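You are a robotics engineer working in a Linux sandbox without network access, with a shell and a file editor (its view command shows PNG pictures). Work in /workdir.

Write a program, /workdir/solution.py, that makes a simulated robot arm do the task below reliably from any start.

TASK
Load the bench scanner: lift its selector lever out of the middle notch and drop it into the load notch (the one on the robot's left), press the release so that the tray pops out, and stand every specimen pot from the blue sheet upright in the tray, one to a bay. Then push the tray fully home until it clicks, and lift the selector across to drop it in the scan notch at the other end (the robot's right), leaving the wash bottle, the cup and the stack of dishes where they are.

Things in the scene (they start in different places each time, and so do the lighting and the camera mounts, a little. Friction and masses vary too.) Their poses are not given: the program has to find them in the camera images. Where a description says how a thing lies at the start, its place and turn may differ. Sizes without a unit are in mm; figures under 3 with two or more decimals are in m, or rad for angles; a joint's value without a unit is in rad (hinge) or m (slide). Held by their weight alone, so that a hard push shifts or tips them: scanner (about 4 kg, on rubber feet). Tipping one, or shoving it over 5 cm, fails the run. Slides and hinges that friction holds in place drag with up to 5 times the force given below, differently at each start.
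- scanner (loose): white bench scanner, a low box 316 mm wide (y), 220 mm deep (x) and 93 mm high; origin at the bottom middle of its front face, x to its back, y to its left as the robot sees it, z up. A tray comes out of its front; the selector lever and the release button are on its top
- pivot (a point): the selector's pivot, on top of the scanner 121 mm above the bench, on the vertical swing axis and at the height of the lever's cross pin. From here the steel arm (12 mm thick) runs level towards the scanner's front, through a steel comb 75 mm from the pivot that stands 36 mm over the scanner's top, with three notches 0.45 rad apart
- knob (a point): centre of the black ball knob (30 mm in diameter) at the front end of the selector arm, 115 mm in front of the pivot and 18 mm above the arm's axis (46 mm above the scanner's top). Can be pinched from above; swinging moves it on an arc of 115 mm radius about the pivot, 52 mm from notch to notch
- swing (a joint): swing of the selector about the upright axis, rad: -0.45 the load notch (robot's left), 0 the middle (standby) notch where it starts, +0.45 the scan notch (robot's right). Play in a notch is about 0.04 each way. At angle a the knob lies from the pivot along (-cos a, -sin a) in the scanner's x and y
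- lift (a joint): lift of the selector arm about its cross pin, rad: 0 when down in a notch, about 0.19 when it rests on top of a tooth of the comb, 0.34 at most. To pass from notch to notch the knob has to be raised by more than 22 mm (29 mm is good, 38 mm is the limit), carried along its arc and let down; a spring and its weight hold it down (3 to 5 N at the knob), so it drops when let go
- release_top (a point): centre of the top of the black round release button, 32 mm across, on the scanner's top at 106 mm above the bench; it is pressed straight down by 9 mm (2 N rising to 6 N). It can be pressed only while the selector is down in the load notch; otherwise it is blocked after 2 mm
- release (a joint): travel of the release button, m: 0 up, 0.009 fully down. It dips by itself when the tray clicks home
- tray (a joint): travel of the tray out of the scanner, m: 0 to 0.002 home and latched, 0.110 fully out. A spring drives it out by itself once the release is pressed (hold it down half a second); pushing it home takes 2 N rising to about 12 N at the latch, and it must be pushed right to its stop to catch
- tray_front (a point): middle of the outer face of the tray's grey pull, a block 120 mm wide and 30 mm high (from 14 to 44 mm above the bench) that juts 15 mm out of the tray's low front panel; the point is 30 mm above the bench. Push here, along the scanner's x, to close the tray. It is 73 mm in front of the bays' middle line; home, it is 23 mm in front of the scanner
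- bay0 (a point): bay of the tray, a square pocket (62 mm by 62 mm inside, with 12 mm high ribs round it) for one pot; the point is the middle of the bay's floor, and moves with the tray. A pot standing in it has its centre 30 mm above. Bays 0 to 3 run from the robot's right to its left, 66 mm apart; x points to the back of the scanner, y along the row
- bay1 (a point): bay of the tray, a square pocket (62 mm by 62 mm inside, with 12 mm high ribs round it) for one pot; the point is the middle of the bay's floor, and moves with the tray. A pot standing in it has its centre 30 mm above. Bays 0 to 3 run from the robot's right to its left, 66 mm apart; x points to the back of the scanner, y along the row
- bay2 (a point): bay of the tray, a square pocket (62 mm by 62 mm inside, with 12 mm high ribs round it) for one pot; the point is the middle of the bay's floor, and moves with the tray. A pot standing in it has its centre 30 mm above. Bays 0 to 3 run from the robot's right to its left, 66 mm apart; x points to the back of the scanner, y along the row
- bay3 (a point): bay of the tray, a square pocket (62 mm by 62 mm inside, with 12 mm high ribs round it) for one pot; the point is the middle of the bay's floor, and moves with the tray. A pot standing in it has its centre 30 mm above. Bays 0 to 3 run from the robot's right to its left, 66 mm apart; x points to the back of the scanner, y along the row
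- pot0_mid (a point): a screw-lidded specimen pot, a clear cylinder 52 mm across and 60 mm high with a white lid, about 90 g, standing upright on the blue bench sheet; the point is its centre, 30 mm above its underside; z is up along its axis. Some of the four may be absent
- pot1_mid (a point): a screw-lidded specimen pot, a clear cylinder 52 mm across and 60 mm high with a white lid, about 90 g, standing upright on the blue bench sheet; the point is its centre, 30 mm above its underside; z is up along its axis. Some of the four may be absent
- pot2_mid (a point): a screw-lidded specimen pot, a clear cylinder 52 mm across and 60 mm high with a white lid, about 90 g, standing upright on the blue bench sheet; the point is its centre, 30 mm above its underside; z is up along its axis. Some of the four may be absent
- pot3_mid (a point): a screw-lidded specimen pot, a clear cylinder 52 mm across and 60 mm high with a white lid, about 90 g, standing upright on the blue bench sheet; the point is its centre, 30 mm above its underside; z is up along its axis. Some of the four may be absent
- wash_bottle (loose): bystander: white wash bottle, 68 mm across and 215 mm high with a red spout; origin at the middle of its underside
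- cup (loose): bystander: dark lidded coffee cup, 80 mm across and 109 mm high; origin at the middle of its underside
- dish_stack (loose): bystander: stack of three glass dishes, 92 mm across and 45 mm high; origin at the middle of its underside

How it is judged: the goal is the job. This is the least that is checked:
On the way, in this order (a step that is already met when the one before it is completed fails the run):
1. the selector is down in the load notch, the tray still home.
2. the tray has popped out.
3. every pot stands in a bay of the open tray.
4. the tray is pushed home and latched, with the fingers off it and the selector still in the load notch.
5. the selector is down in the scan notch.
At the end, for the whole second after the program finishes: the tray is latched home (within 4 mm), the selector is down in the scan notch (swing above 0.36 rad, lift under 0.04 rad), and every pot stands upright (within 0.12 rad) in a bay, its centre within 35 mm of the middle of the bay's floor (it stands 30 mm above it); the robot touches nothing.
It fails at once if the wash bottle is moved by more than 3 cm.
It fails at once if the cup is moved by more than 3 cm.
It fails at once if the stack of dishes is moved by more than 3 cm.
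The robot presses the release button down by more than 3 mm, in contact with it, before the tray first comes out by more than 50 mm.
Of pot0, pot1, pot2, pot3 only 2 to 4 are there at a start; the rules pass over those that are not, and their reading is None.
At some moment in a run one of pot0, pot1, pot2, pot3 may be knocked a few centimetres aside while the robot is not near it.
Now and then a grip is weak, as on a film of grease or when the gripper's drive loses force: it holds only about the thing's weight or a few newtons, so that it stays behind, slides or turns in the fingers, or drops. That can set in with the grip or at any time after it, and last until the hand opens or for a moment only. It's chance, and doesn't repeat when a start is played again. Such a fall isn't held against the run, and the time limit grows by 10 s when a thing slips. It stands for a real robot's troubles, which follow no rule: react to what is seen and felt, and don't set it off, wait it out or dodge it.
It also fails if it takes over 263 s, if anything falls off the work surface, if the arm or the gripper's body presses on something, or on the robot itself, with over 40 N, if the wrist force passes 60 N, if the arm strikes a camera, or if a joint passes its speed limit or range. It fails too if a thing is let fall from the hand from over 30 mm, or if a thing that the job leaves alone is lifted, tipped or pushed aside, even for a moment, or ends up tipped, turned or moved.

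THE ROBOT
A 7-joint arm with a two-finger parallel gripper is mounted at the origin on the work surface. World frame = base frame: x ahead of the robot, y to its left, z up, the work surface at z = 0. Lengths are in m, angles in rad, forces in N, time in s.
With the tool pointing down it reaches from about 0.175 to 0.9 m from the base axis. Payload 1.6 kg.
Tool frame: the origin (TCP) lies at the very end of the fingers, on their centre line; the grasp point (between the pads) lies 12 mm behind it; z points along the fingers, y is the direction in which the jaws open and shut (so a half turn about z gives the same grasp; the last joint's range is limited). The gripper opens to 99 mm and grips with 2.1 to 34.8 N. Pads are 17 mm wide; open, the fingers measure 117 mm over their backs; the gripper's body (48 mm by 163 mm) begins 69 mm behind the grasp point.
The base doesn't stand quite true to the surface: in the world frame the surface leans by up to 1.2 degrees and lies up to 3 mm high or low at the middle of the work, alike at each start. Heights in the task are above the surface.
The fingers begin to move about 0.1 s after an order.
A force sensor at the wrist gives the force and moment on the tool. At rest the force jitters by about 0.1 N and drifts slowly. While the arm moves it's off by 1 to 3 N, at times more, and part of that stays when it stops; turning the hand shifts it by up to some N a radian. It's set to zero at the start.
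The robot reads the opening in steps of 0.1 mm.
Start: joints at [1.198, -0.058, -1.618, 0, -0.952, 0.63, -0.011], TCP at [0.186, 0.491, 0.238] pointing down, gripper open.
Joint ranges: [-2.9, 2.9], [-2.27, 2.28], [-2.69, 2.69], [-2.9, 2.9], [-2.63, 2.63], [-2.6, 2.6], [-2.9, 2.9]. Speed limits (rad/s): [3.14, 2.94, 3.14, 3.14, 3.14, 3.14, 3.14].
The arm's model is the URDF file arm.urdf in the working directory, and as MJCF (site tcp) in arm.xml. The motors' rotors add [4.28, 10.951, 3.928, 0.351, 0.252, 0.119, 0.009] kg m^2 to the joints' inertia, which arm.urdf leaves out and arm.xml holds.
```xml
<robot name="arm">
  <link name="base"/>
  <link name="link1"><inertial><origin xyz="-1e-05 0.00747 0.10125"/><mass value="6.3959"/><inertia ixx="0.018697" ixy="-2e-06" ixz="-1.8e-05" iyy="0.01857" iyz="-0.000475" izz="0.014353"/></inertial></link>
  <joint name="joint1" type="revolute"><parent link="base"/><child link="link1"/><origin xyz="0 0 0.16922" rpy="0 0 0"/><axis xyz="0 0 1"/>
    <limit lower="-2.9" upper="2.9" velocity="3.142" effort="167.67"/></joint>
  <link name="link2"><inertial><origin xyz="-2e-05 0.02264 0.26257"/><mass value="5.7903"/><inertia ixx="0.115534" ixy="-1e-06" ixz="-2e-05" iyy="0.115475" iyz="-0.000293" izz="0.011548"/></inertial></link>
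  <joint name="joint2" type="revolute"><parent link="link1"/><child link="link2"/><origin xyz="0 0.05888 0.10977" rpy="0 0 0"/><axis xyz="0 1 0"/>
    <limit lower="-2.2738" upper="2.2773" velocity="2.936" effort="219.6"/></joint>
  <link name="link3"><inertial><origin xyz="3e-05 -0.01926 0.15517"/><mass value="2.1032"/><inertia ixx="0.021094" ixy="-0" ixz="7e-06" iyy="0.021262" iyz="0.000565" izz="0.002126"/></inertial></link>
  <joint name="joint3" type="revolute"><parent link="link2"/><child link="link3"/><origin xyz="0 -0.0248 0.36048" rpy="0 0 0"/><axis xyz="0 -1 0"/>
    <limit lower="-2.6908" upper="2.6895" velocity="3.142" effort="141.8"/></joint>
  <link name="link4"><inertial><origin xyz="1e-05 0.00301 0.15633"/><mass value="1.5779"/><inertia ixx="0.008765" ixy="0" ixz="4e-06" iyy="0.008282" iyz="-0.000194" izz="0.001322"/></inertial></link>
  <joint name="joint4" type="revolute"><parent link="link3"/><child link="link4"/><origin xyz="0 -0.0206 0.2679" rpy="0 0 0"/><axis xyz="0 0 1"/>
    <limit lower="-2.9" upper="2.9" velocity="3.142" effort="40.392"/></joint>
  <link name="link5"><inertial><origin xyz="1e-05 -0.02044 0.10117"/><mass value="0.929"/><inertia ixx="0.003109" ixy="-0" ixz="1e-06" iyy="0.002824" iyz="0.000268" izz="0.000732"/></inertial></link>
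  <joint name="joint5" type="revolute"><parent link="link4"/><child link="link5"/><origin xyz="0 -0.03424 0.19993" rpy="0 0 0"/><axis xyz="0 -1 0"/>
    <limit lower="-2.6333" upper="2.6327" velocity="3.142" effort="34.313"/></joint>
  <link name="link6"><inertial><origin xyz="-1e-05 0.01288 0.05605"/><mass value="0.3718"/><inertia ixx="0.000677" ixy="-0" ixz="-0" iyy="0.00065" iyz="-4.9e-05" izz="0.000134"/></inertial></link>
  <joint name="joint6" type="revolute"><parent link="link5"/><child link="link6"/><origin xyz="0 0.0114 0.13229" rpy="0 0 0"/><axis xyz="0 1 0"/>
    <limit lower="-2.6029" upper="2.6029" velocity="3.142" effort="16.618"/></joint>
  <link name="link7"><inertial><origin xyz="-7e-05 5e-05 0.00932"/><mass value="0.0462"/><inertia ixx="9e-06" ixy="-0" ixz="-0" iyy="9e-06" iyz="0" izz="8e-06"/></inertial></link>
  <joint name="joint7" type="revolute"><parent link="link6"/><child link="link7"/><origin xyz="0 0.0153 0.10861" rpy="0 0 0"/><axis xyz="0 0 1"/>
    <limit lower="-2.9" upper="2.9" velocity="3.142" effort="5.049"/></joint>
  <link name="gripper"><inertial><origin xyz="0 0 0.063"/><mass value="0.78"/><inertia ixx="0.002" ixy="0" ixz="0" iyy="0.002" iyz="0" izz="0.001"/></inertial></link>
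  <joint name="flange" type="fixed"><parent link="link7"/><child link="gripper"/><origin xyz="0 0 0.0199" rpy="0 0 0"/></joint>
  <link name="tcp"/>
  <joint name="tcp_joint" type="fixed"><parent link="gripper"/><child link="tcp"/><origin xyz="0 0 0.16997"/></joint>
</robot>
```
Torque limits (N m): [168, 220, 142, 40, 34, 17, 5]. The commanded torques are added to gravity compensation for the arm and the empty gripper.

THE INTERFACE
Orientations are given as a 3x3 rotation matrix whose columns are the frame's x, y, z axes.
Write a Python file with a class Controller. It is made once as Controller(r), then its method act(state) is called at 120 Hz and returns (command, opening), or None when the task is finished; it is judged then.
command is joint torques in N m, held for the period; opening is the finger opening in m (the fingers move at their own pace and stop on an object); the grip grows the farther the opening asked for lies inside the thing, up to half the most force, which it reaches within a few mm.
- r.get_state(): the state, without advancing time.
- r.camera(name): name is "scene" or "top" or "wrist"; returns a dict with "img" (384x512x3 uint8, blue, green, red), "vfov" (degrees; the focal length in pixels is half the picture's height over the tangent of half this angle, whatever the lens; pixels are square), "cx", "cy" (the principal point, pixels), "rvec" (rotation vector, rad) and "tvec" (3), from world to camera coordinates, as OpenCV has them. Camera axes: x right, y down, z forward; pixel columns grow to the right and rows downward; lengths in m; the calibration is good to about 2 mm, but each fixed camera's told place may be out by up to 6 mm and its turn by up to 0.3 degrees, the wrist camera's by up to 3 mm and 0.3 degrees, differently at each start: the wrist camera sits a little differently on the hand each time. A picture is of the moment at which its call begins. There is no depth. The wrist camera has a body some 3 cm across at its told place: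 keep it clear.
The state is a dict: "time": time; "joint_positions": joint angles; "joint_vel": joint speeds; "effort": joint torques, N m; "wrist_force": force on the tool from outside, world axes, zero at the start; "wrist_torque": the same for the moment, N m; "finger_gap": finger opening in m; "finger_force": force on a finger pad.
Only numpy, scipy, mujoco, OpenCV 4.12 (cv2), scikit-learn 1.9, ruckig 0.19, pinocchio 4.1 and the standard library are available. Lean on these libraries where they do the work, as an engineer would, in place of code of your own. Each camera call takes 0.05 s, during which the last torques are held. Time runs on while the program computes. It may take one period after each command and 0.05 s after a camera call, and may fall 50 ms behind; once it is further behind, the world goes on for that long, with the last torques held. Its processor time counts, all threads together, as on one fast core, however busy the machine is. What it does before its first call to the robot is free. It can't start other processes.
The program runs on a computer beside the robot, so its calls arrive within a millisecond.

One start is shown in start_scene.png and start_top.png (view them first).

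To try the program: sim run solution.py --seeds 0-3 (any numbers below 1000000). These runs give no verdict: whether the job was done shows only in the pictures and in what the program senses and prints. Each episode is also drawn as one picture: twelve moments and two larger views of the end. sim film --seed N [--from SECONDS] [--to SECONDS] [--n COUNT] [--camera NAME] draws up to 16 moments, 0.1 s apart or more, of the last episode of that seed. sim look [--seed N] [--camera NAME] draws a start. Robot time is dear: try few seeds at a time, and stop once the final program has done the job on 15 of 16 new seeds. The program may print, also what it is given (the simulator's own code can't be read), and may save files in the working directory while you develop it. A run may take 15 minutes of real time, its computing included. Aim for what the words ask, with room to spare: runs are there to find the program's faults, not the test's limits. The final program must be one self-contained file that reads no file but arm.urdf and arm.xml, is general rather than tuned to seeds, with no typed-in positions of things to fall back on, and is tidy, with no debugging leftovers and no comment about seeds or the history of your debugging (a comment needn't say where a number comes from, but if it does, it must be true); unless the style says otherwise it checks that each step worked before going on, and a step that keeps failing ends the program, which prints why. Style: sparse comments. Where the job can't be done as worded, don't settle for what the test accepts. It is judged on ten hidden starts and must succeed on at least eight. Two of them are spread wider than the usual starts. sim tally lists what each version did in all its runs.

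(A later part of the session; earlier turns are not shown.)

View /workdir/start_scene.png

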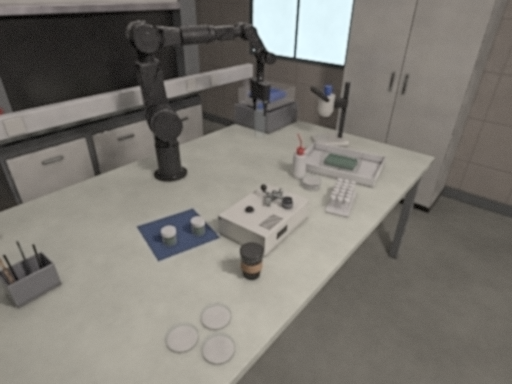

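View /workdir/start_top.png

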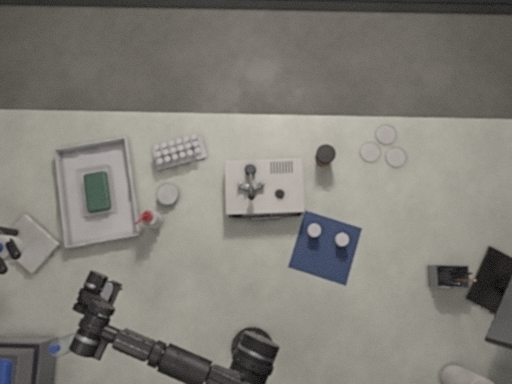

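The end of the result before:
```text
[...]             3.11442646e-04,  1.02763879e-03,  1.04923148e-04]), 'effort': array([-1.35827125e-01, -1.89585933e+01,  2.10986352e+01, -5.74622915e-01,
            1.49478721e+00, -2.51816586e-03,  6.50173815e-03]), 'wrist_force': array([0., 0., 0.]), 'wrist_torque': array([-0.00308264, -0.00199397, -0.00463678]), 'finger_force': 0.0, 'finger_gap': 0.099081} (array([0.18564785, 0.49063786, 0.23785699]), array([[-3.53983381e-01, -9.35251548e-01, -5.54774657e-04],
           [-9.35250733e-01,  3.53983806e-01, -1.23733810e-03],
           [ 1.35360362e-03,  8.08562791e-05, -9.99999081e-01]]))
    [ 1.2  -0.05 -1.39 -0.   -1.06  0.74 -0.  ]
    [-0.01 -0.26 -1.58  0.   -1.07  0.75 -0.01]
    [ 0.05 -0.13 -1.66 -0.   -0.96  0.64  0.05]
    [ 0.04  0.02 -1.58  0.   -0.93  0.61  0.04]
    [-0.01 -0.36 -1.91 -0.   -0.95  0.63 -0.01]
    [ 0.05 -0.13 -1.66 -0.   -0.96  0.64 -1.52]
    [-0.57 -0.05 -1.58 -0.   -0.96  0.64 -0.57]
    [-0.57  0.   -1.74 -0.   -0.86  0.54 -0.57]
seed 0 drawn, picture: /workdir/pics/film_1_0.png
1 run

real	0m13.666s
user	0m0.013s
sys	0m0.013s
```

```bash
cd /workdir && cat > dev/v.py <<'E'
import pickle,cv2,numpy as np
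np.set_printoptions(precision=4,suppress=True,linewidth=200)
P,L=pickle.load(open('dev/probe.pkl','rb')); L=np.array(L)
for c in P:
    R=cv2.Rodrigues(np.array(c['rvec']))[0]; C=-R.T@c['tvec']
    print(c['name'],c['vfov'],c['cx'],c['cy'],C, c['p'])
    if c['name']=='wrist': print('   ',c['R'].T@(C-c['p']),(c['R'].T@R.T).ravel())
print(P[0].keys())
I=[cv2.resize(c['img'],None,fx=1.25,fy=1.25) for c in P[3:12]]
cv2.imwrite('/tmp/m.png',np.vstack([np.hstack(I[i:i+3]) for i in (0,3,6)]))
e=L[:,15:22]-L[:,1:8]; print(abs(e).max(0))
for j in range(7):
    v=L[:,8+j]; r=L[:,29+j]-L[:,36+j]; k=abs(v)>0.03
    if k.sum()>5: print(j,np.linalg.lstsq(np.c_[np.sign(v),v,np.ones(len(v))][k],r[k],rcond=None)[0])
for i in range(0,len(L),40): print(round(L[i,0],2),e[i]*1000,L[i,43:48])
print(L[-150::10,46:48].T)
E
python dev/v.py; python -c "import matplotlib"
```

View /tmp/m.png

```text
top 46.790372855008606 258.98964027491706 196.24561544363618 [ 0.2853 -0.0123  1.8447] [0.1856 0.4906 0.2379]
scene 58.044996400006006 258.9753174340853 195.0647072088703 [ 1.3374 -0.9903  0.8321] [0.1856 0.4906 0.2378]
wrist 58.78903650911471 252.39610528257833 187.49897738444258 [0.209  0.5701 0.3878] [0.1856 0.4906 0.2379]
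    [-0.0824  0.0063 -0.1501] [-0.0007  0.954   0.2997 -1.     -0.0006 -0.0002  0.     -0.2997  0.954 ]
wrist 58.78903650911471 252.39610528257833 187.49897738444258 [0.5323 0.0063 0.5   ] [ 0.4499 -0.      0.35  ]
    [-0.0824  0.0063 -0.1501] [-0.0007  0.9541  0.2996 -1.     -0.0006 -0.0002  0.     -0.2996  0.9541]
wrist 58.78903650911471 252.39610528257833 187.49897738444258 [0.5824 0.0363 0.4   ] [0.5  0.03 0.25]
    [-0.0824  0.0063 -0.1501] [-0.0007  0.954   0.2997 -1.     -0.0007 -0.0002  0.     -0.2997  0.954 ]
wrist 58.78903650911471 252.39610528257833 187.49897738444258 [0.6324 0.0362 0.3701] [0.55   0.0299 0.22  ]
    [-0.0824  0.0063 -0.1501] [-0.0007  0.9541  0.2996 -1.     -0.0007 -0.0002  0.     -0.2996  0.9541]
wrist 58.78903650911471 252.39610528257833 187.49897738444258 [0.5024 0.0063 0.3701] [0.42 0.   0.22]
    [-0.0824  0.0063 -0.1501] [-0.0007  0.9541  0.2996 -1.     -0.0006 -0.0002  0.     -0.2996  0.9541]
wrist 58.78903650911471 252.39610528257833 187.49897738444258 [0.4933 0.1124 0.4001] [0.5    0.0301 0.25  ]
    [-0.0824  0.0063 -0.1501] [-0.0007  0.954   0.2997 -1.     -0.0006 -0.0002  0.     -0.2997  0.954 ]
wrist 58.78903650911471 252.39610528257833 187.49897738444258 [ 0.5324 -0.274   0.4001] [ 0.45 -0.28  0.25]
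    [-0.0824  0.0063 -0.1501] [-0.0007  0.9541  0.2996 -1.     -0.0006 -0.0002 -0.     -0.2996  0.9541]
wrist 58.78903650911471 252.39610528257833 187.49897738444258 [ 0.5324 -0.2737  0.3001] [ 0.45 -0.28  0.15]
    [-0.0824  0.0063 -0.1501] [-0.0007  0.9541  0.2996 -1.     -0.0007 -0.0002  0.     -0.2996  0.9541]
wrist 58.78903650911471 252.39610528257833 187.49897738444258 [ 0.5324 -0.2737  0.3001] [ 0.45 -0.28  0.15]
    [-0.0824  0.0063 -0.1501] [-0.0007  0.954   0.2997 -1.     -0.0007 -0.0002  0.     -0.2997  0.954 ]
scene 58.044996400006006 258.9753174340853 195.0647072088703 [ 1.3374 -0.9903  0.8321] [ 0.45 -0.28  0.15]
dict_keys(['img', 'vfov', 'cx', 'cy', 'rvec', 'tvec', 'q', 'name', 'p', 'R'])
[0.0009 0.0004 0.0007 0.0004 0.0017 0.0022 0.0105]
0 [ 1.8789  1.1086 -0.0417]
1 [ 1.6562  0.7099 -0.1052]
2 [ 1.3325  0.9127 -0.0191]
4 [ 0.3576  0.1183 -0.015 ]
5 [0.2159 0.0651 0.008 ]
6 [ 0.0612  0.1521 -0.    ]
0.0 [0. 0. 0. 0. 0. 0. 0.] [0.     0.     0.     0.0991 0.    ]
0.48 [-0.0757  0.1685  0.1623 -0.0143 -0.6942  0.8878  1.548 ] [ 0.1794 -0.0312 -0.6261  0.099   0.    ]
0.82 [-0.2628  0.0193  0.02   -0.055  -0.0989  0.0695  4.5148] [-0.8518  0.0828  0.5685  0.099   0.    ]
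1.15 [-0.02   -0.005  -0.0012 -0.0412  0.1073 -0.0923  0.02  ] [ 0.0218  0.0666 -0.2253  0.099   0.    ]
1.48 [-0.0085 -0.0192 -0.0712 -0.0579  0.1195 -0.0963 -0.149 ] [-0.0886  0.023  -0.1978  0.099   0.    ]
1.82 [ 0.002  -0.0247 -0.1023 -0.0818  0.0825 -0.0638 -0.1467] [-0.045   0.07   -0.3467  0.099   0.    ]
2.15 [-0.0784 -0.0876 -0.2195 -0.0917 -0.0612  0.0777 -0.6772] [-0.9735  1.0397 -0.3977  0.099   0.    ]
2.48 [-0.056  -0.055  -0.0125 -0.0846 -0.3188  0.2988 -2.7599] [ 0.3353  0.1697 -0.4298  0.099   0.    ]
2.82 [-0.0975 -0.0303 -0.0158 -0.0368 -0.1542  0.1494 -5.9445] [ 2.6311 -0.4632 -0.0544  0.099   0.    ]
3.15 [ 0.0052  0.0391 -0.0101 -0.0301  0.2317 -0.2149 -1.699 ] [ 3.1059 -2.2333 -0.4389  0.099   0.    ]
3.48 [ 0.0877  0.0584  0.0031 -0.0208  0.2575 -0.2235  0.1176] [ 2.5825 -2.555  -0.2684  0.099   0.    ]
3.82 [ 0.0775  0.0104  0.0037 -0.0658  0.1167 -0.086   0.1409] [ 2.7156 -2.3966 -0.209   0.099   0.    ]
4.15 [ 0.0686  0.0208  0.0332 -0.0589  0.118  -0.088   0.1586] [ 2.4541 -2.3297 -0.1664  0.099   0.    ]
4.53 [ 0.1884  0.207   0.0173 -0.0796  0.3243 -0.2901  0.2547] [ 2.5891 -2.3957 -0.2409  0.099   0.    ]
4.87 [ 0.2748  0.0272 -0.0265 -0.0674  0.6385 -1.0972  4.9856] [ 2.545  -2.9568  0.1545  0.099   0.    ]
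5.2 [ 0.0271 -0.0011  0.0101 -0.0511  0.0247 -0.0877  5.8927] [ 2.5874 -3.1231 -0.3762  0.099   0.    ]
5.53 [ 0.0141 -0.0039 -0.0133 -0.0539  0.0115 -0.0052  0.0462] [ 2.7823 -2.8365  0.1037  0.099   0.    ]
5.87 [-0.0244  0.0003  0.0052 -0.0357  0.0193 -0.0243 -0.2253] [ 2.8802 -2.9858  0.077   0.099   0.    ]
6.2 [-0.0079 -0.0083  0.0224 -0.0615 -0.0166  0.0251 -0.3198] [ 2.8031 -2.6622  0.0152  0.099   0.    ]
6.53 [-0.0127 -0.0281  0.0146 -0.0587 -0.0145  0.0158 -0.2604] [ 2.7245 -2.6551  0.0958  0.099   0.    ]
6.87 [-0.0025 -0.0305  0.0228 -0.0615 -0.0234  0.0014 -0.2603] [ 2.6703 -2.5868 -0.0505  0.099   0.    ]
7.25 [-0.0437  0.0954  0.517  -0.0506 -0.2248  0.0315 -0.2753] [ 2.6571 -2.5835 -0.3126  0.099   0.    ]
7.58 [-0.4818  0.0005  0.0789  0.2594 -0.0079 -0.0096 -0.7497] [ 2.9358 -2.5506 -0.1727  0.099   0.    ]
7.92 [-0.1415  0.0215  0.0109  0.3218 -0.0121 -0.0112 -1.8335] [ 2.5213 -1.9052  0.2182  0.099   0.    ]
8.25 [-0.0163  0.009  -0.0017  0.3076 -0.0039  0.019  -3.1682] [ 2.5643 -3.0262  0.1577  0.099   0.    ]
8.58 [ 0.0026 -0.0089  0.0029  0.3301  0.0162  0.0122 -4.1819] [ 2.6254 -2.5523 -0.3681  0.099   0.    ]
8.92 [-0.01   -0.0141 -0.0261  0.3205  0.0097  0.0161 -0.8136] [ 2.5102 -2.6582  0.0315  0.099   0.    ]
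9.25 [-0.0257 -0.0317 -0.0027  0.318  -0.0084 -0.0375  0.0552] [ 2.3969 -2.7218  0.1172  0.099   0.    ]
9.58 [-0.0019 -0.0345 -0.0066  0.2963  0.001  -0.0161  0.0733] [ 2.4297 -2.7828  0.0667  0.099   0.    ]
9.97 [ 0.015  -0.2423 -0.5532  0.0729 -0.3568  0.3547 -0.5838] [ 2.2595 -2.8109 -0.2139  0.099   0.    ]
10.3 [-0.0236 -0.0036 -0.0375  0.0036 -0.6938  1.5102 -0.2001] [ 2.9956 -2.8229  0.2897  0.099   0.    ]
10.63 [-0.0022  0.0062 -0.0065 -0.0084 -0.0467  0.0898 -0.2029] [ 3.3343 -3.4076  0.0108  0.099   0.    ]
10.97 [-0.0164 -0.0223 -0.0226  0.0039 -0.0167 -0.0074  0.0426] [ 2.9023 -2.5421 -0.1484  0.099   0.    ]
11.3 [-0.0098 -0.0136  0.0148 -0.0221  0.0161  0.0256  0.2325] [ 2.283  -2.8927  0.1348  0.099   0.    ]
11.63 [-0.0092  0.0199  0.0234 -0.0171 -0.0185  0.0219  0.2629] [ 2.566  -2.6454  0.2426  0.099   0.    ]
11.97 [ 0.0112  0.0079  0.0171 -0.0105  0.0038  0.0106  0.2254] [ 2.7674 -2.443  -0.0018  0.099   0.    ]
12.3 [ 0.0105  0.0267  0.035  -0.0099  0.004  -0.0182  0.2279] [ 2.7485 -2.4874 -0.0928  0.099   0.    ]
12.68 [ 0.8311  0.1535  0.3734 -0.2725 -0.2951  0.0823 -4.1801] [ 2.3261 -2.8473 -0.2449  0.099   0.    ]
13.02 [ 0.0755 -0.0007  0.0576 -0.3177 -0.0353 -0.0114 -7.7865] [ 2.5608 -2.5979 -0.5113  0.099   0.    ]
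13.35 [ 0.0098  0.0265 -0.0212 -0.2967 -0.0182  0.0043 -4.1497] [ 1.9906 -0.64    0.1823  0.099   0.    ]
13.68 [-0.0223 -0.0102 -0.0205 -0.2868 -0.0133  0.0102  2.4927] [0.2978 0.1992 0.0286 0.099  0.    ]
14.02 [ 0.0249 -0.0154 -0.0247 -0.282   0.0105 -0.0147  7.3527] [-1.3194  0.1132  0.0199  0.099   0.    ]
14.35 [-0.0014  0.0008 -0.0207 -0.2674  0.0455 -0.0108  6.1612] [-1.498   0.0047  0.042   0.099   0.    ]
14.68 [-0.0021 -0.0357 -0.0131 -0.27   -0.0143  0.0078  6.1498] [-1.5548  0.1124 -0.0954  0.099   0.    ]
15.07 [-0.0837 -0.0091  0.0195 -0.236  -0.0093 -0.0044  4.0288] [-1.564  0.123 -0.012  0.099  0.   ]
15.4 [-0.2712  0.0147 -0.0026  0.3545  0.1313 -0.1228  3.7405] [-1.0257  0.4477  0.3029  0.099   0.    ]
15.73 [-0.0731 -0.0322 -0.0393  0.3259  0.6511 -0.6209  4.667 ] [1.1777 0.5789 0.3517 0.099  0.    ]
16.07 [-0.0766  0.0203 -0.0373  0.36    0.5647 -1.2749  1.8117] [ 2.2882 -1.0969  0.2666  0.099   0.    ]
16.4 [-0.0043  0.0237 -0.0071  0.3509  0.111  -0.1522 -2.4304] [ 1.396  -2.7011  0.3731  0.099   0.    ]
16.73 [ 0.0638  0.0095 -0.001   0.3567  0.0755 -0.0625 -4.9107] [ 2.6174 -2.2498  0.3089  0.099   0.    ]
17.07 [ 0.0447 -0.0192  0.0041  0.334   0.0308  0.0036 -3.8623] [ 2.7685 -2.9184 -0.1464  0.099   0.    ]
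17.4 [ 0.0306 -0.013  -0.0169 -0.0015  0.0245 -0.0185 -3.863 ] [ 2.5887 -2.8883 -0.0295  0.099   0.    ]
17.78 [ 0.0327  0.0027 -0.2899 -0.0175  0.1556 -0.0713 -3.8456] [ 2.6814 -2.8655 -0.0878  0.099   0.    ]
18.12 [ 0.0367 -0.0024 -0.1623 -0.0153  0.0656 -0.05   -2.7976] [ 2.8035 -2.473   0.0541  0.099   0.    ]
18.45 [ 0.0219 -0.0115 -0.0084  0.0042  0.0397 -0.0275  0.0256] [ 2.3911 -2.5972  0.2479  0.099   0.    ]
18.78 [ 0.0347  0.0022 -0.0086 -0.0046 -0.0274  0.0037  0.0478] [ 2.716  -2.425   0.5119  0.099   0.    ]
19.12 [ 0.0153 -0.0127  0.0137 -0.01    0.0127 -0.0087  0.0582] [ 2.3958 -2.5415  0.3549  0.099   0.    ]
19.45 [ 0.0188 -0.0203  0.0069 -0.007  -0.0239  0.0036  0.0842] [ 2.5287 -2.4922  0.0711  0.099   0.    ]
19.78 [ 0.0242  0.0086  0.0059 -0.0113 -0.005   0.0053  0.0557] [ 3.0838 -2.3099  0.3075  0.099   0.    ]
20.12 [ 0.0291 -0.0247  0.0014 -0.0117 -0.0116  0.0139  0.0521] [ 2.7519 -2.3618  0.331   0.099   0.    ]
20.5 [ 0.0202 -0.0183  0.0255 -0.0722 -0.0329  0.033   0.0633] [ 3.0637 -2.4221  0.1975  0.0862  0.    ]
20.83 [ 0.0274  0.0133  0.03   -0.0659 -0.046  -0.0003  0.0743] [ 2.9379 -2.4607  0.4387  0.0043  0.    ]
21.17 [ 0.0406 -0.0093  0.0126 -0.067  -0.0485  0.0384  0.0972] [ 2.919  -2.3507  0.2017  0.0004  0.    ]
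21.5 [ 0.0557  0.0034  0.0209 -0.1015 -0.0219  0.0215  0.0504] [ 2.931  -2.3722  0.1566  0.0004  0.    ]
[[0.099  0.099  0.0899 0.0699 0.0479 0.0255 0.006  0.001  0.0004 0.0004 0.0004 0.0004 0.0004 0.0004 0.0004]
 [0.     0.     0.     0.     0.     0.     0.     0.     0.     0.     0.     0.     0.     0.     0.    ]]
Traceback (most recent call last):
  File "<string>", line 1, in <module>
    import matplotlib
ModuleNotFoundError: No module named 'matplotlib'
```

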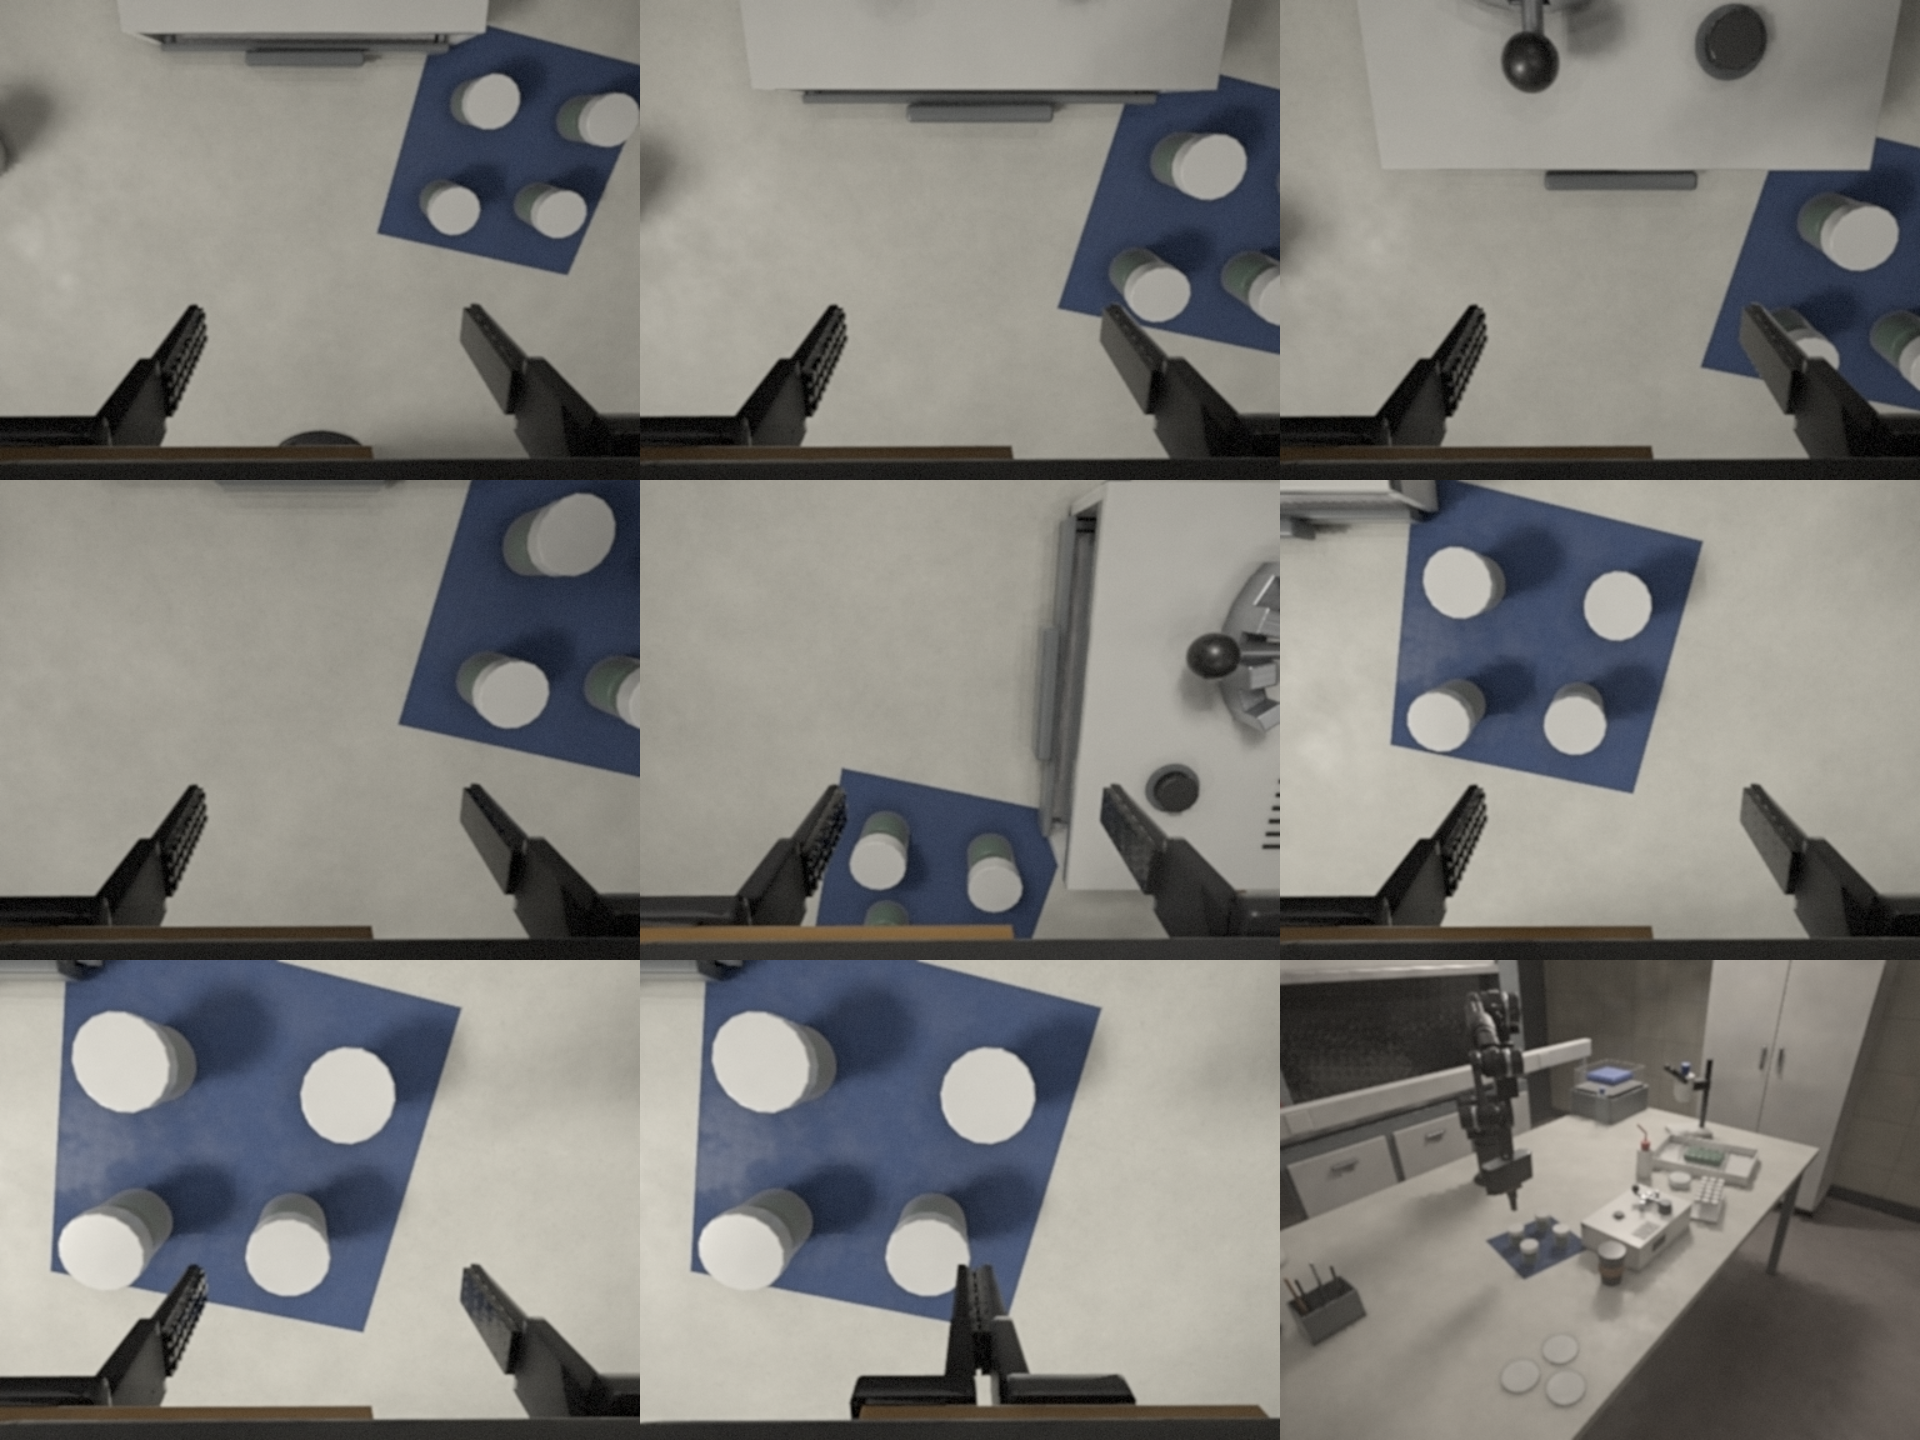

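```bash
cd /workdir && cat > dev/u.py <<'E'
import pickle,cv2,numpy as np
np.set_printoptions(precision=4,suppress=True,linewidth=200)
def KRC(c):
    R=cv2.Rodrigues(np.array(c['rvec']))[0]; C=-R.T@c['tvec']; f=192/np.tan(np.radians(c['vfov'])/2)
    return np.array([[f,0,c['cx']],[0,f,c['cy']],[0,0,1]]),R,C
def bp(c,u,v,z):
    K,R,C=KRC(c); d=R.T@np.linalg.solve(K,[u,v,1]); return C+d*(z-C[2])/d[2]
def tri(obs):
    A=np.zeros((3,3));b=np.zeros(3)
    for c,u,v in obs:
        K,R,C=KRC(c); d=R.T@np.linalg.solve(K,[u,v,1]); d/=np.linalg.norm(d); M=np.eye(3)-np.outer(d,d);A+=M;b+=M@C
    return np.linalg.solve(A,b)
E
python -c "
import sys;sys.path.insert(0,'dev')
from u import *
P,L=pickle.load(open('dev/probe.pkl','rb'))
a,b=P[5],P[7]
print('knob',bp(a,250/1.25,61/1.25,.139),bp(b,573/1.25,175/1.25,.139))
print('btn',bp(a,454/1.25,38/1.25,.106),bp(b,537/1.25,311/1.25,.106))
print('corn',bp(a,103/1.25,169/1.25,.093),bp(a,590/1.25,169/1.25,.093),bp(b,428/1.25,409/1.25,.093))
print('pull',bp(a,266/1.25,189/1.25,.044),bp(a,416/1.25,189/1.25,.044))
cv2.imwrite('/tmp/m.png',cv2.resize(P[0]['img'][120:300,180:400],None,fx=5,fy=5,interpolation=cv2.INTER_CUBIC))
"
```

View /tmp/m.png

```text
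knob [0.6514 0.0692 0.139 ] [0.652  0.0697 0.139 ]
btn [ 0.6663 -0.0424  0.106 ] [ 0.664  -0.0404  0.106 ]
corn [0.5898 0.1743 0.093 ] [ 0.59   -0.1424  0.093 ] [ 0.5923 -0.142   0.093 ]
pull [0.5668 0.0745 0.044 ] [ 0.5669 -0.0419  0.044 ]
```

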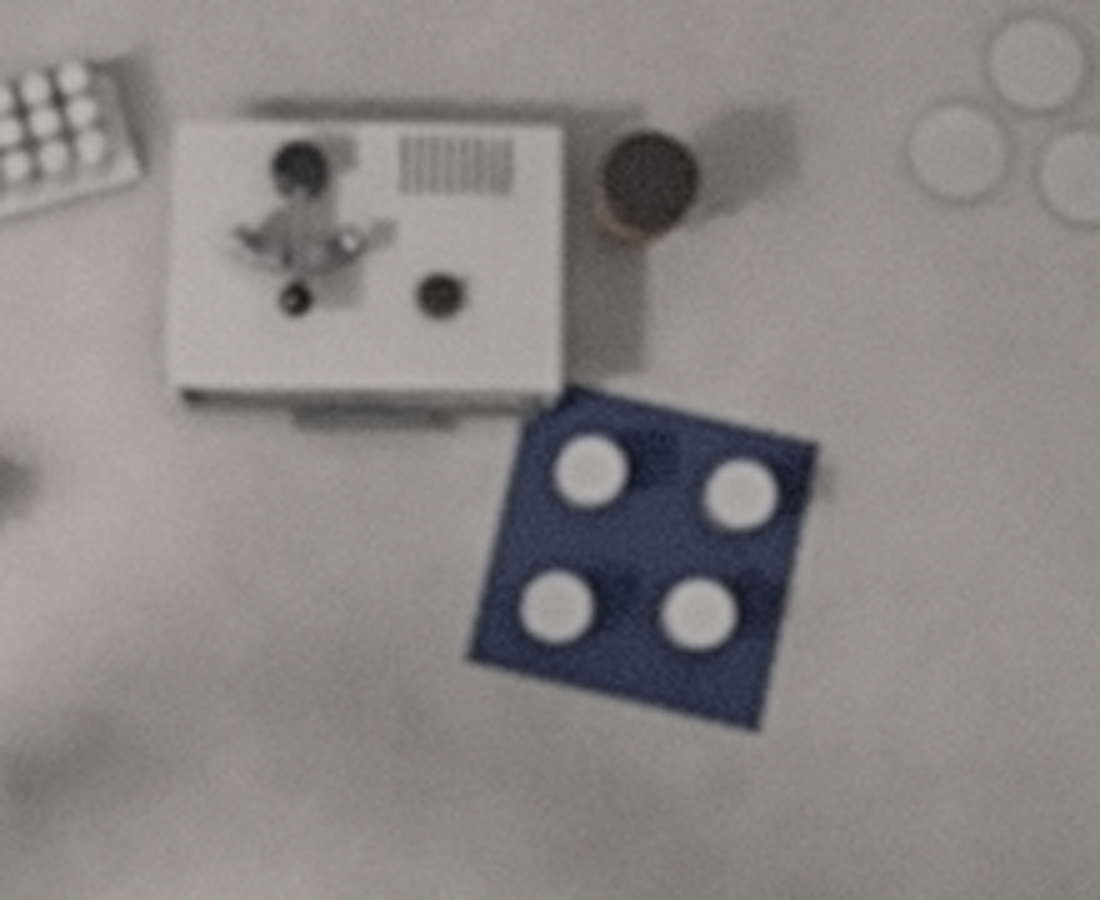

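```bash
cd /workdir && cat > dev/core.py <<'E'
import cv2
import mujoco
import numpy as np
from scipy.optimize import least_squares
from scipy.spatial.transform import Rotation

DT = 1 / 120
OPEN = 0.099


def rot_z(a):
    return Rotation.from_rotvec([0, 0, a]).as_matrix()


def hand_rotation(yaw, tilt):
    """At yaw 0 the jaws open along world y and the camera is on the +x side; tilt swings the hand to that side."""
    return Rotation.from_euler("ZY", [yaw, np.pi + tilt]).as_matrix()


class Arm:
    """Tracks a hand pose (x, y, z, yaw, tilt). Motions are generators that yield once per control period."""

    BANDWIDTH = np.array([25, 25, 25, 28, 28, 30, 40.0])
    FRICTION = np.array([1.5, 1.3, 1.0, 0.25, 0.27, 0.16, 0.045])
    VISCOUS = np.array([1.0, 0.7, 0.8, 0.1, 0.1, 0.06, 0.1])

    def __init__(self, state):
        self.model = mujoco.MjModel.from_xml_path("arm.xml")
        self.data = mujoco.MjData(self.model)
        self.q = np.array(state["joint_positions"], float)
        self.qd, self.qdd, self.integral = np.zeros((3, 7))
        self.opening = OPEN
        self.force = np.zeros(3)
        self.sense(state)
        p, R, _ = self.fk(self.q)
        self.pose = np.r_[p, np.arctan2(-R[1, 0], -R[0, 0]), 0]

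    def sense(self, state):
        self.state = state
        self.time = state["time"]
        self.gap = state["finger_gap"]
        self.force += 0.35 * (np.array(state["wrist_force"]) - self.force)

    def fk(self, q):
        self.data.qpos[:] = q
        mujoco.mj_kinematics(self.model, self.data)
        mujoco.mj_comPos(self.model, self.data)
        J = np.zeros((6, 7))
        mujoco.mj_jacSite(self.model, self.data, J[:3], J[3:], 0)
        return self.data.site_xpos[0].copy(), self.data.site_xmat[0].reshape(3, 3).copy(), J

    def ik(self, pose, q, steps=2):
        """The spare freedom goes to sharing the wrist's bend between joints 5 and 6."""
        goal = hand_rotation(pose[3], pose[4])
        q = q.copy()
        for _ in range(steps):
            p, R, J = self.fk(q)
            error = np.r_[pose[:3] - p, cv2.Rodrigues(goal @ R.T)[0].ravel(), -0.32 - q[4] - q[5]]
            J = np.vstack([J, [0, 0, 0, 0, 1, 1, 0]])
            q += np.clip(np.linalg.solve(J.T @ J + 1e-6 * np.eye(7), J.T @ error), -0.3, 0.3)
        return q

    def torque(self):
        q, qd = np.array(self.state["joint_positions"]), np.array(self.state["joint_vel"])
        self.data.qpos[:], self.data.qvel[:] = q, self.qd
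        mujoco.mj_forward(self.model, self.data)
        moving = self.data.qfrc_bias.copy()
        self.data.qvel[:] = 0
        mujoco.mj_forward(self.model, self.data)
        error = self.q - q
        self.integral = np.clip(self.integral + 4 * DT * error, -0.006, 0.006)
        w = self.BANDWIDTH
        tau = np.zeros(7)
        mujoco.mj_mulM(self.model, self.data, tau, self.qdd + w * w * (error + self.integral) + 1.6 * w * (self.qd - qd))
        return tau + moving - self.data.qfrc_bias + self.FRICTION * np.tanh(self.qd / 0.01) + self.VISCOUS * self.qd

    def wait(self, seconds):
        self.qd[:] = self.qdd[:] = 0
        end = self.time + seconds
        while self.time < end:
            yield

    def follow(self, path, seconds, stop=None, steady=False):
        """Run path(s) from s = 0 to 1. Returns True if stop() cut it short."""
        def pose_at(t):
            u = min(max(t / seconds, 0), 1)
            return path(u if steady else u ** 3 * (10 - 15 * u + 6 * u * u))

        t = 0
        while t < seconds:
            if stop and stop():
                self.qd[:] = self.qdd[:] = 0
                return True
            self.pose = pose_at(t)
            self.q = self.ik(self.pose, self.q)
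            qd = (self.ik(pose_at(t + DT), self.q) - self.q) / DT
            self.qdd = np.zeros(7) if steady else (qd - self.qd) / DT
            self.qd = qd
            yield
            t += DT
        self.pose = path(1)
        self.q = self.ik(self.pose, self.q)
        self.qd[:] = self.qdd[:] = 0
        return False

    def move(self, p, yaw=None, tilt=None, speed=0.25, stop=None, steady=False):
        start = self.pose.copy()
        step = np.r_[p, start[3] if yaw is None else yaw, start[4] if tilt is None else tilt] - start
        length, turn = np.linalg.norm(step[:3]), max(abs(step[3]), 2 * abs(step[4]))
        seconds = length / speed if steady else max(length / speed, 2 * length ** 0.5, turn / 0.9, turn ** 0.5, 0.1)
        return (yield from self.follow(lambda s: start + s * step, seconds, stop, steady))

    def to_height(self, z, **options):
        return (yield from self.move([*self.pose[:2], z], **options))

    def grip(self, opening):
        self.opening = opening
        yield from self.wait(0.25)
        for _ in range(15):
            before = self.gap
            yield from self.wait(0.1)
            if abs(self.gap - before) < 0.0003:
                break

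E
cat dev/core.py - > dev/probe2.py <<'E'
import pickle
class Controller:
    def __init__(s,r):
        s.r=r; s.arm=Arm(r.get_state()); s.g=s.job(); s.pics=[]; s.log=[]
    def snap(s,n='wrist'):
        yield from s.arm.wait(.3)
        c=s.r.camera(n); c['q']=np.array(s.arm.state['joint_positions']); c['name']=n; c['p'],c['R'],_=s.arm.fk(c['q']); s.pics.append(c)
    def job(s):
        a=s.arm
        yield from a.to_height(.35)
        for p,y in [([.68,.016,.27],0),([.66,.016,.2],0),([.69,.0,.25],1.57),([.69,.03,.25],-1.57),([.69,.016,.25],-2.7)]:
            yield from a.move(p,y); yield from s.snap()
        piv=np.array([.7665,.0695,.121])
        def kn(sw,dz): return np.r_[piv+[-.115*np.cos(sw),-.115*np.sin(sw),.018-.009+dz],sw,0]
        yield from a.move(kn(0,.05)[:3],0); yield from a.grip(.06); yield from s.snap()
        yield from a.move(kn(0,0)[:3],0); yield from a.grip(0.0); yield from s.snap()
        print('t',a.time,a.gap,a.force,a.state['finger_force'])
        yield from a.move(kn(0,.029)[:3]+[.008,0,0],speed=.03); print('up',a.time,a.gap,a.force); yield from s.snap()
        def kn2(sw): return np.r_[piv+[-.107*np.cos(sw),-.107*np.sin(sw),.018-.009+.029],sw,0]
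        yield from a.follow(lambda u:kn2(-.45*u),1.5); print('over',a.time,a.gap,a.force)
        yield from a.move(kn(-.45,0)[:3],speed=.03); print('down',a.time,a.gap,a.force)
        yield from a.grip(.06); yield from a.to_height(.2); yield from a.grip(0)
        yield from a.move([.665,-.0415,.125],0); yield from a.wait(.3); f=a.force.copy()
        yield from a.to_height(.09,speed=.015,steady=True,stop=lambda:a.force[2]-f[2]>10); print('press',a.time,a.pose,a.force)
        yield from a.wait(1); yield from a.to_height(.25); yield from a.grip(OPEN)
        for p,y in [([.68,.016,.25],0),([.55,.016,.22],0),([.52,.016,.25],-1.57),([.52,.05,.15],-1.57),([.53,.0,.25],1.57),([.52,.016,.15],0)]:
            yield from a.move(p,y); yield from s.snap()
        yield from s.snap('scene')
        pickle.dump((s.pics,s.log),open('dev/probe2.pkl','wb'))
    def act(s,st):
        a=s.arm; a.sense(st)
        try: next(s.g)
        except StopIteration: return None
        s.log.append(np.r_[a.time,a.pose,a.fk(st['joint_positions'])[0],a.force,a.gap,st['finger_force'],a.q-st['joint_positions']])
        return a.torque(),a.opening
E
sim run dev/probe2.py --seeds 0; python -c "
import sys;sys.path.insert(0,'dev')
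from u import *
P,L=pickle.load(open('dev/probe2.pkl','rb'));L=np.array(L)
print(abs(L[:,-7:]).max(0), abs(L[:,1:4]-L[:,6:9]).max(0))
I=[c['img'] for c in P]+[P[0]['img']*0]
cv2.imwrite('/tmp/m.png',np.vstack([np.hstack(I[i:i+4]) for i in (0,4,8,12)]))
"
```

View /tmp/m.png

```text
seed 0: ran (41.28 s)
  peaks (forces smoothed over 0.04 s; joint_speed as a share of its limit): {'wrist_N': 12.2, 'joint_speed': 0.55}
  printed:
    t 17.3667 0.028994000000000002 [ 2.53836495 -2.51143381  0.10469416] 17.40013288334012
    up 18.425 0.028994000000000002 [ 2.51200219 -2.21407637 -5.13660428]
    over 20.2833 0.028994000000000002 [ 4.55639135 -5.15395443 -6.09095042]
    down 21.2917 0.028994000000000002 [ 1.07983521 -3.55363899  1.8124477 ]
    press 26.1333 [ 0.665    -0.0415    0.096125  0.        0.      ] [ 1.98818206 -3.25184381  9.93048109]
seed 0 drawn, picture: /workdir/pics/film_2_0.png
1 run
[0.0008 0.0016 0.0018 0.0009 0.0019 0.0037 0.0048] [0.0012 0.0006 0.001 ]
```

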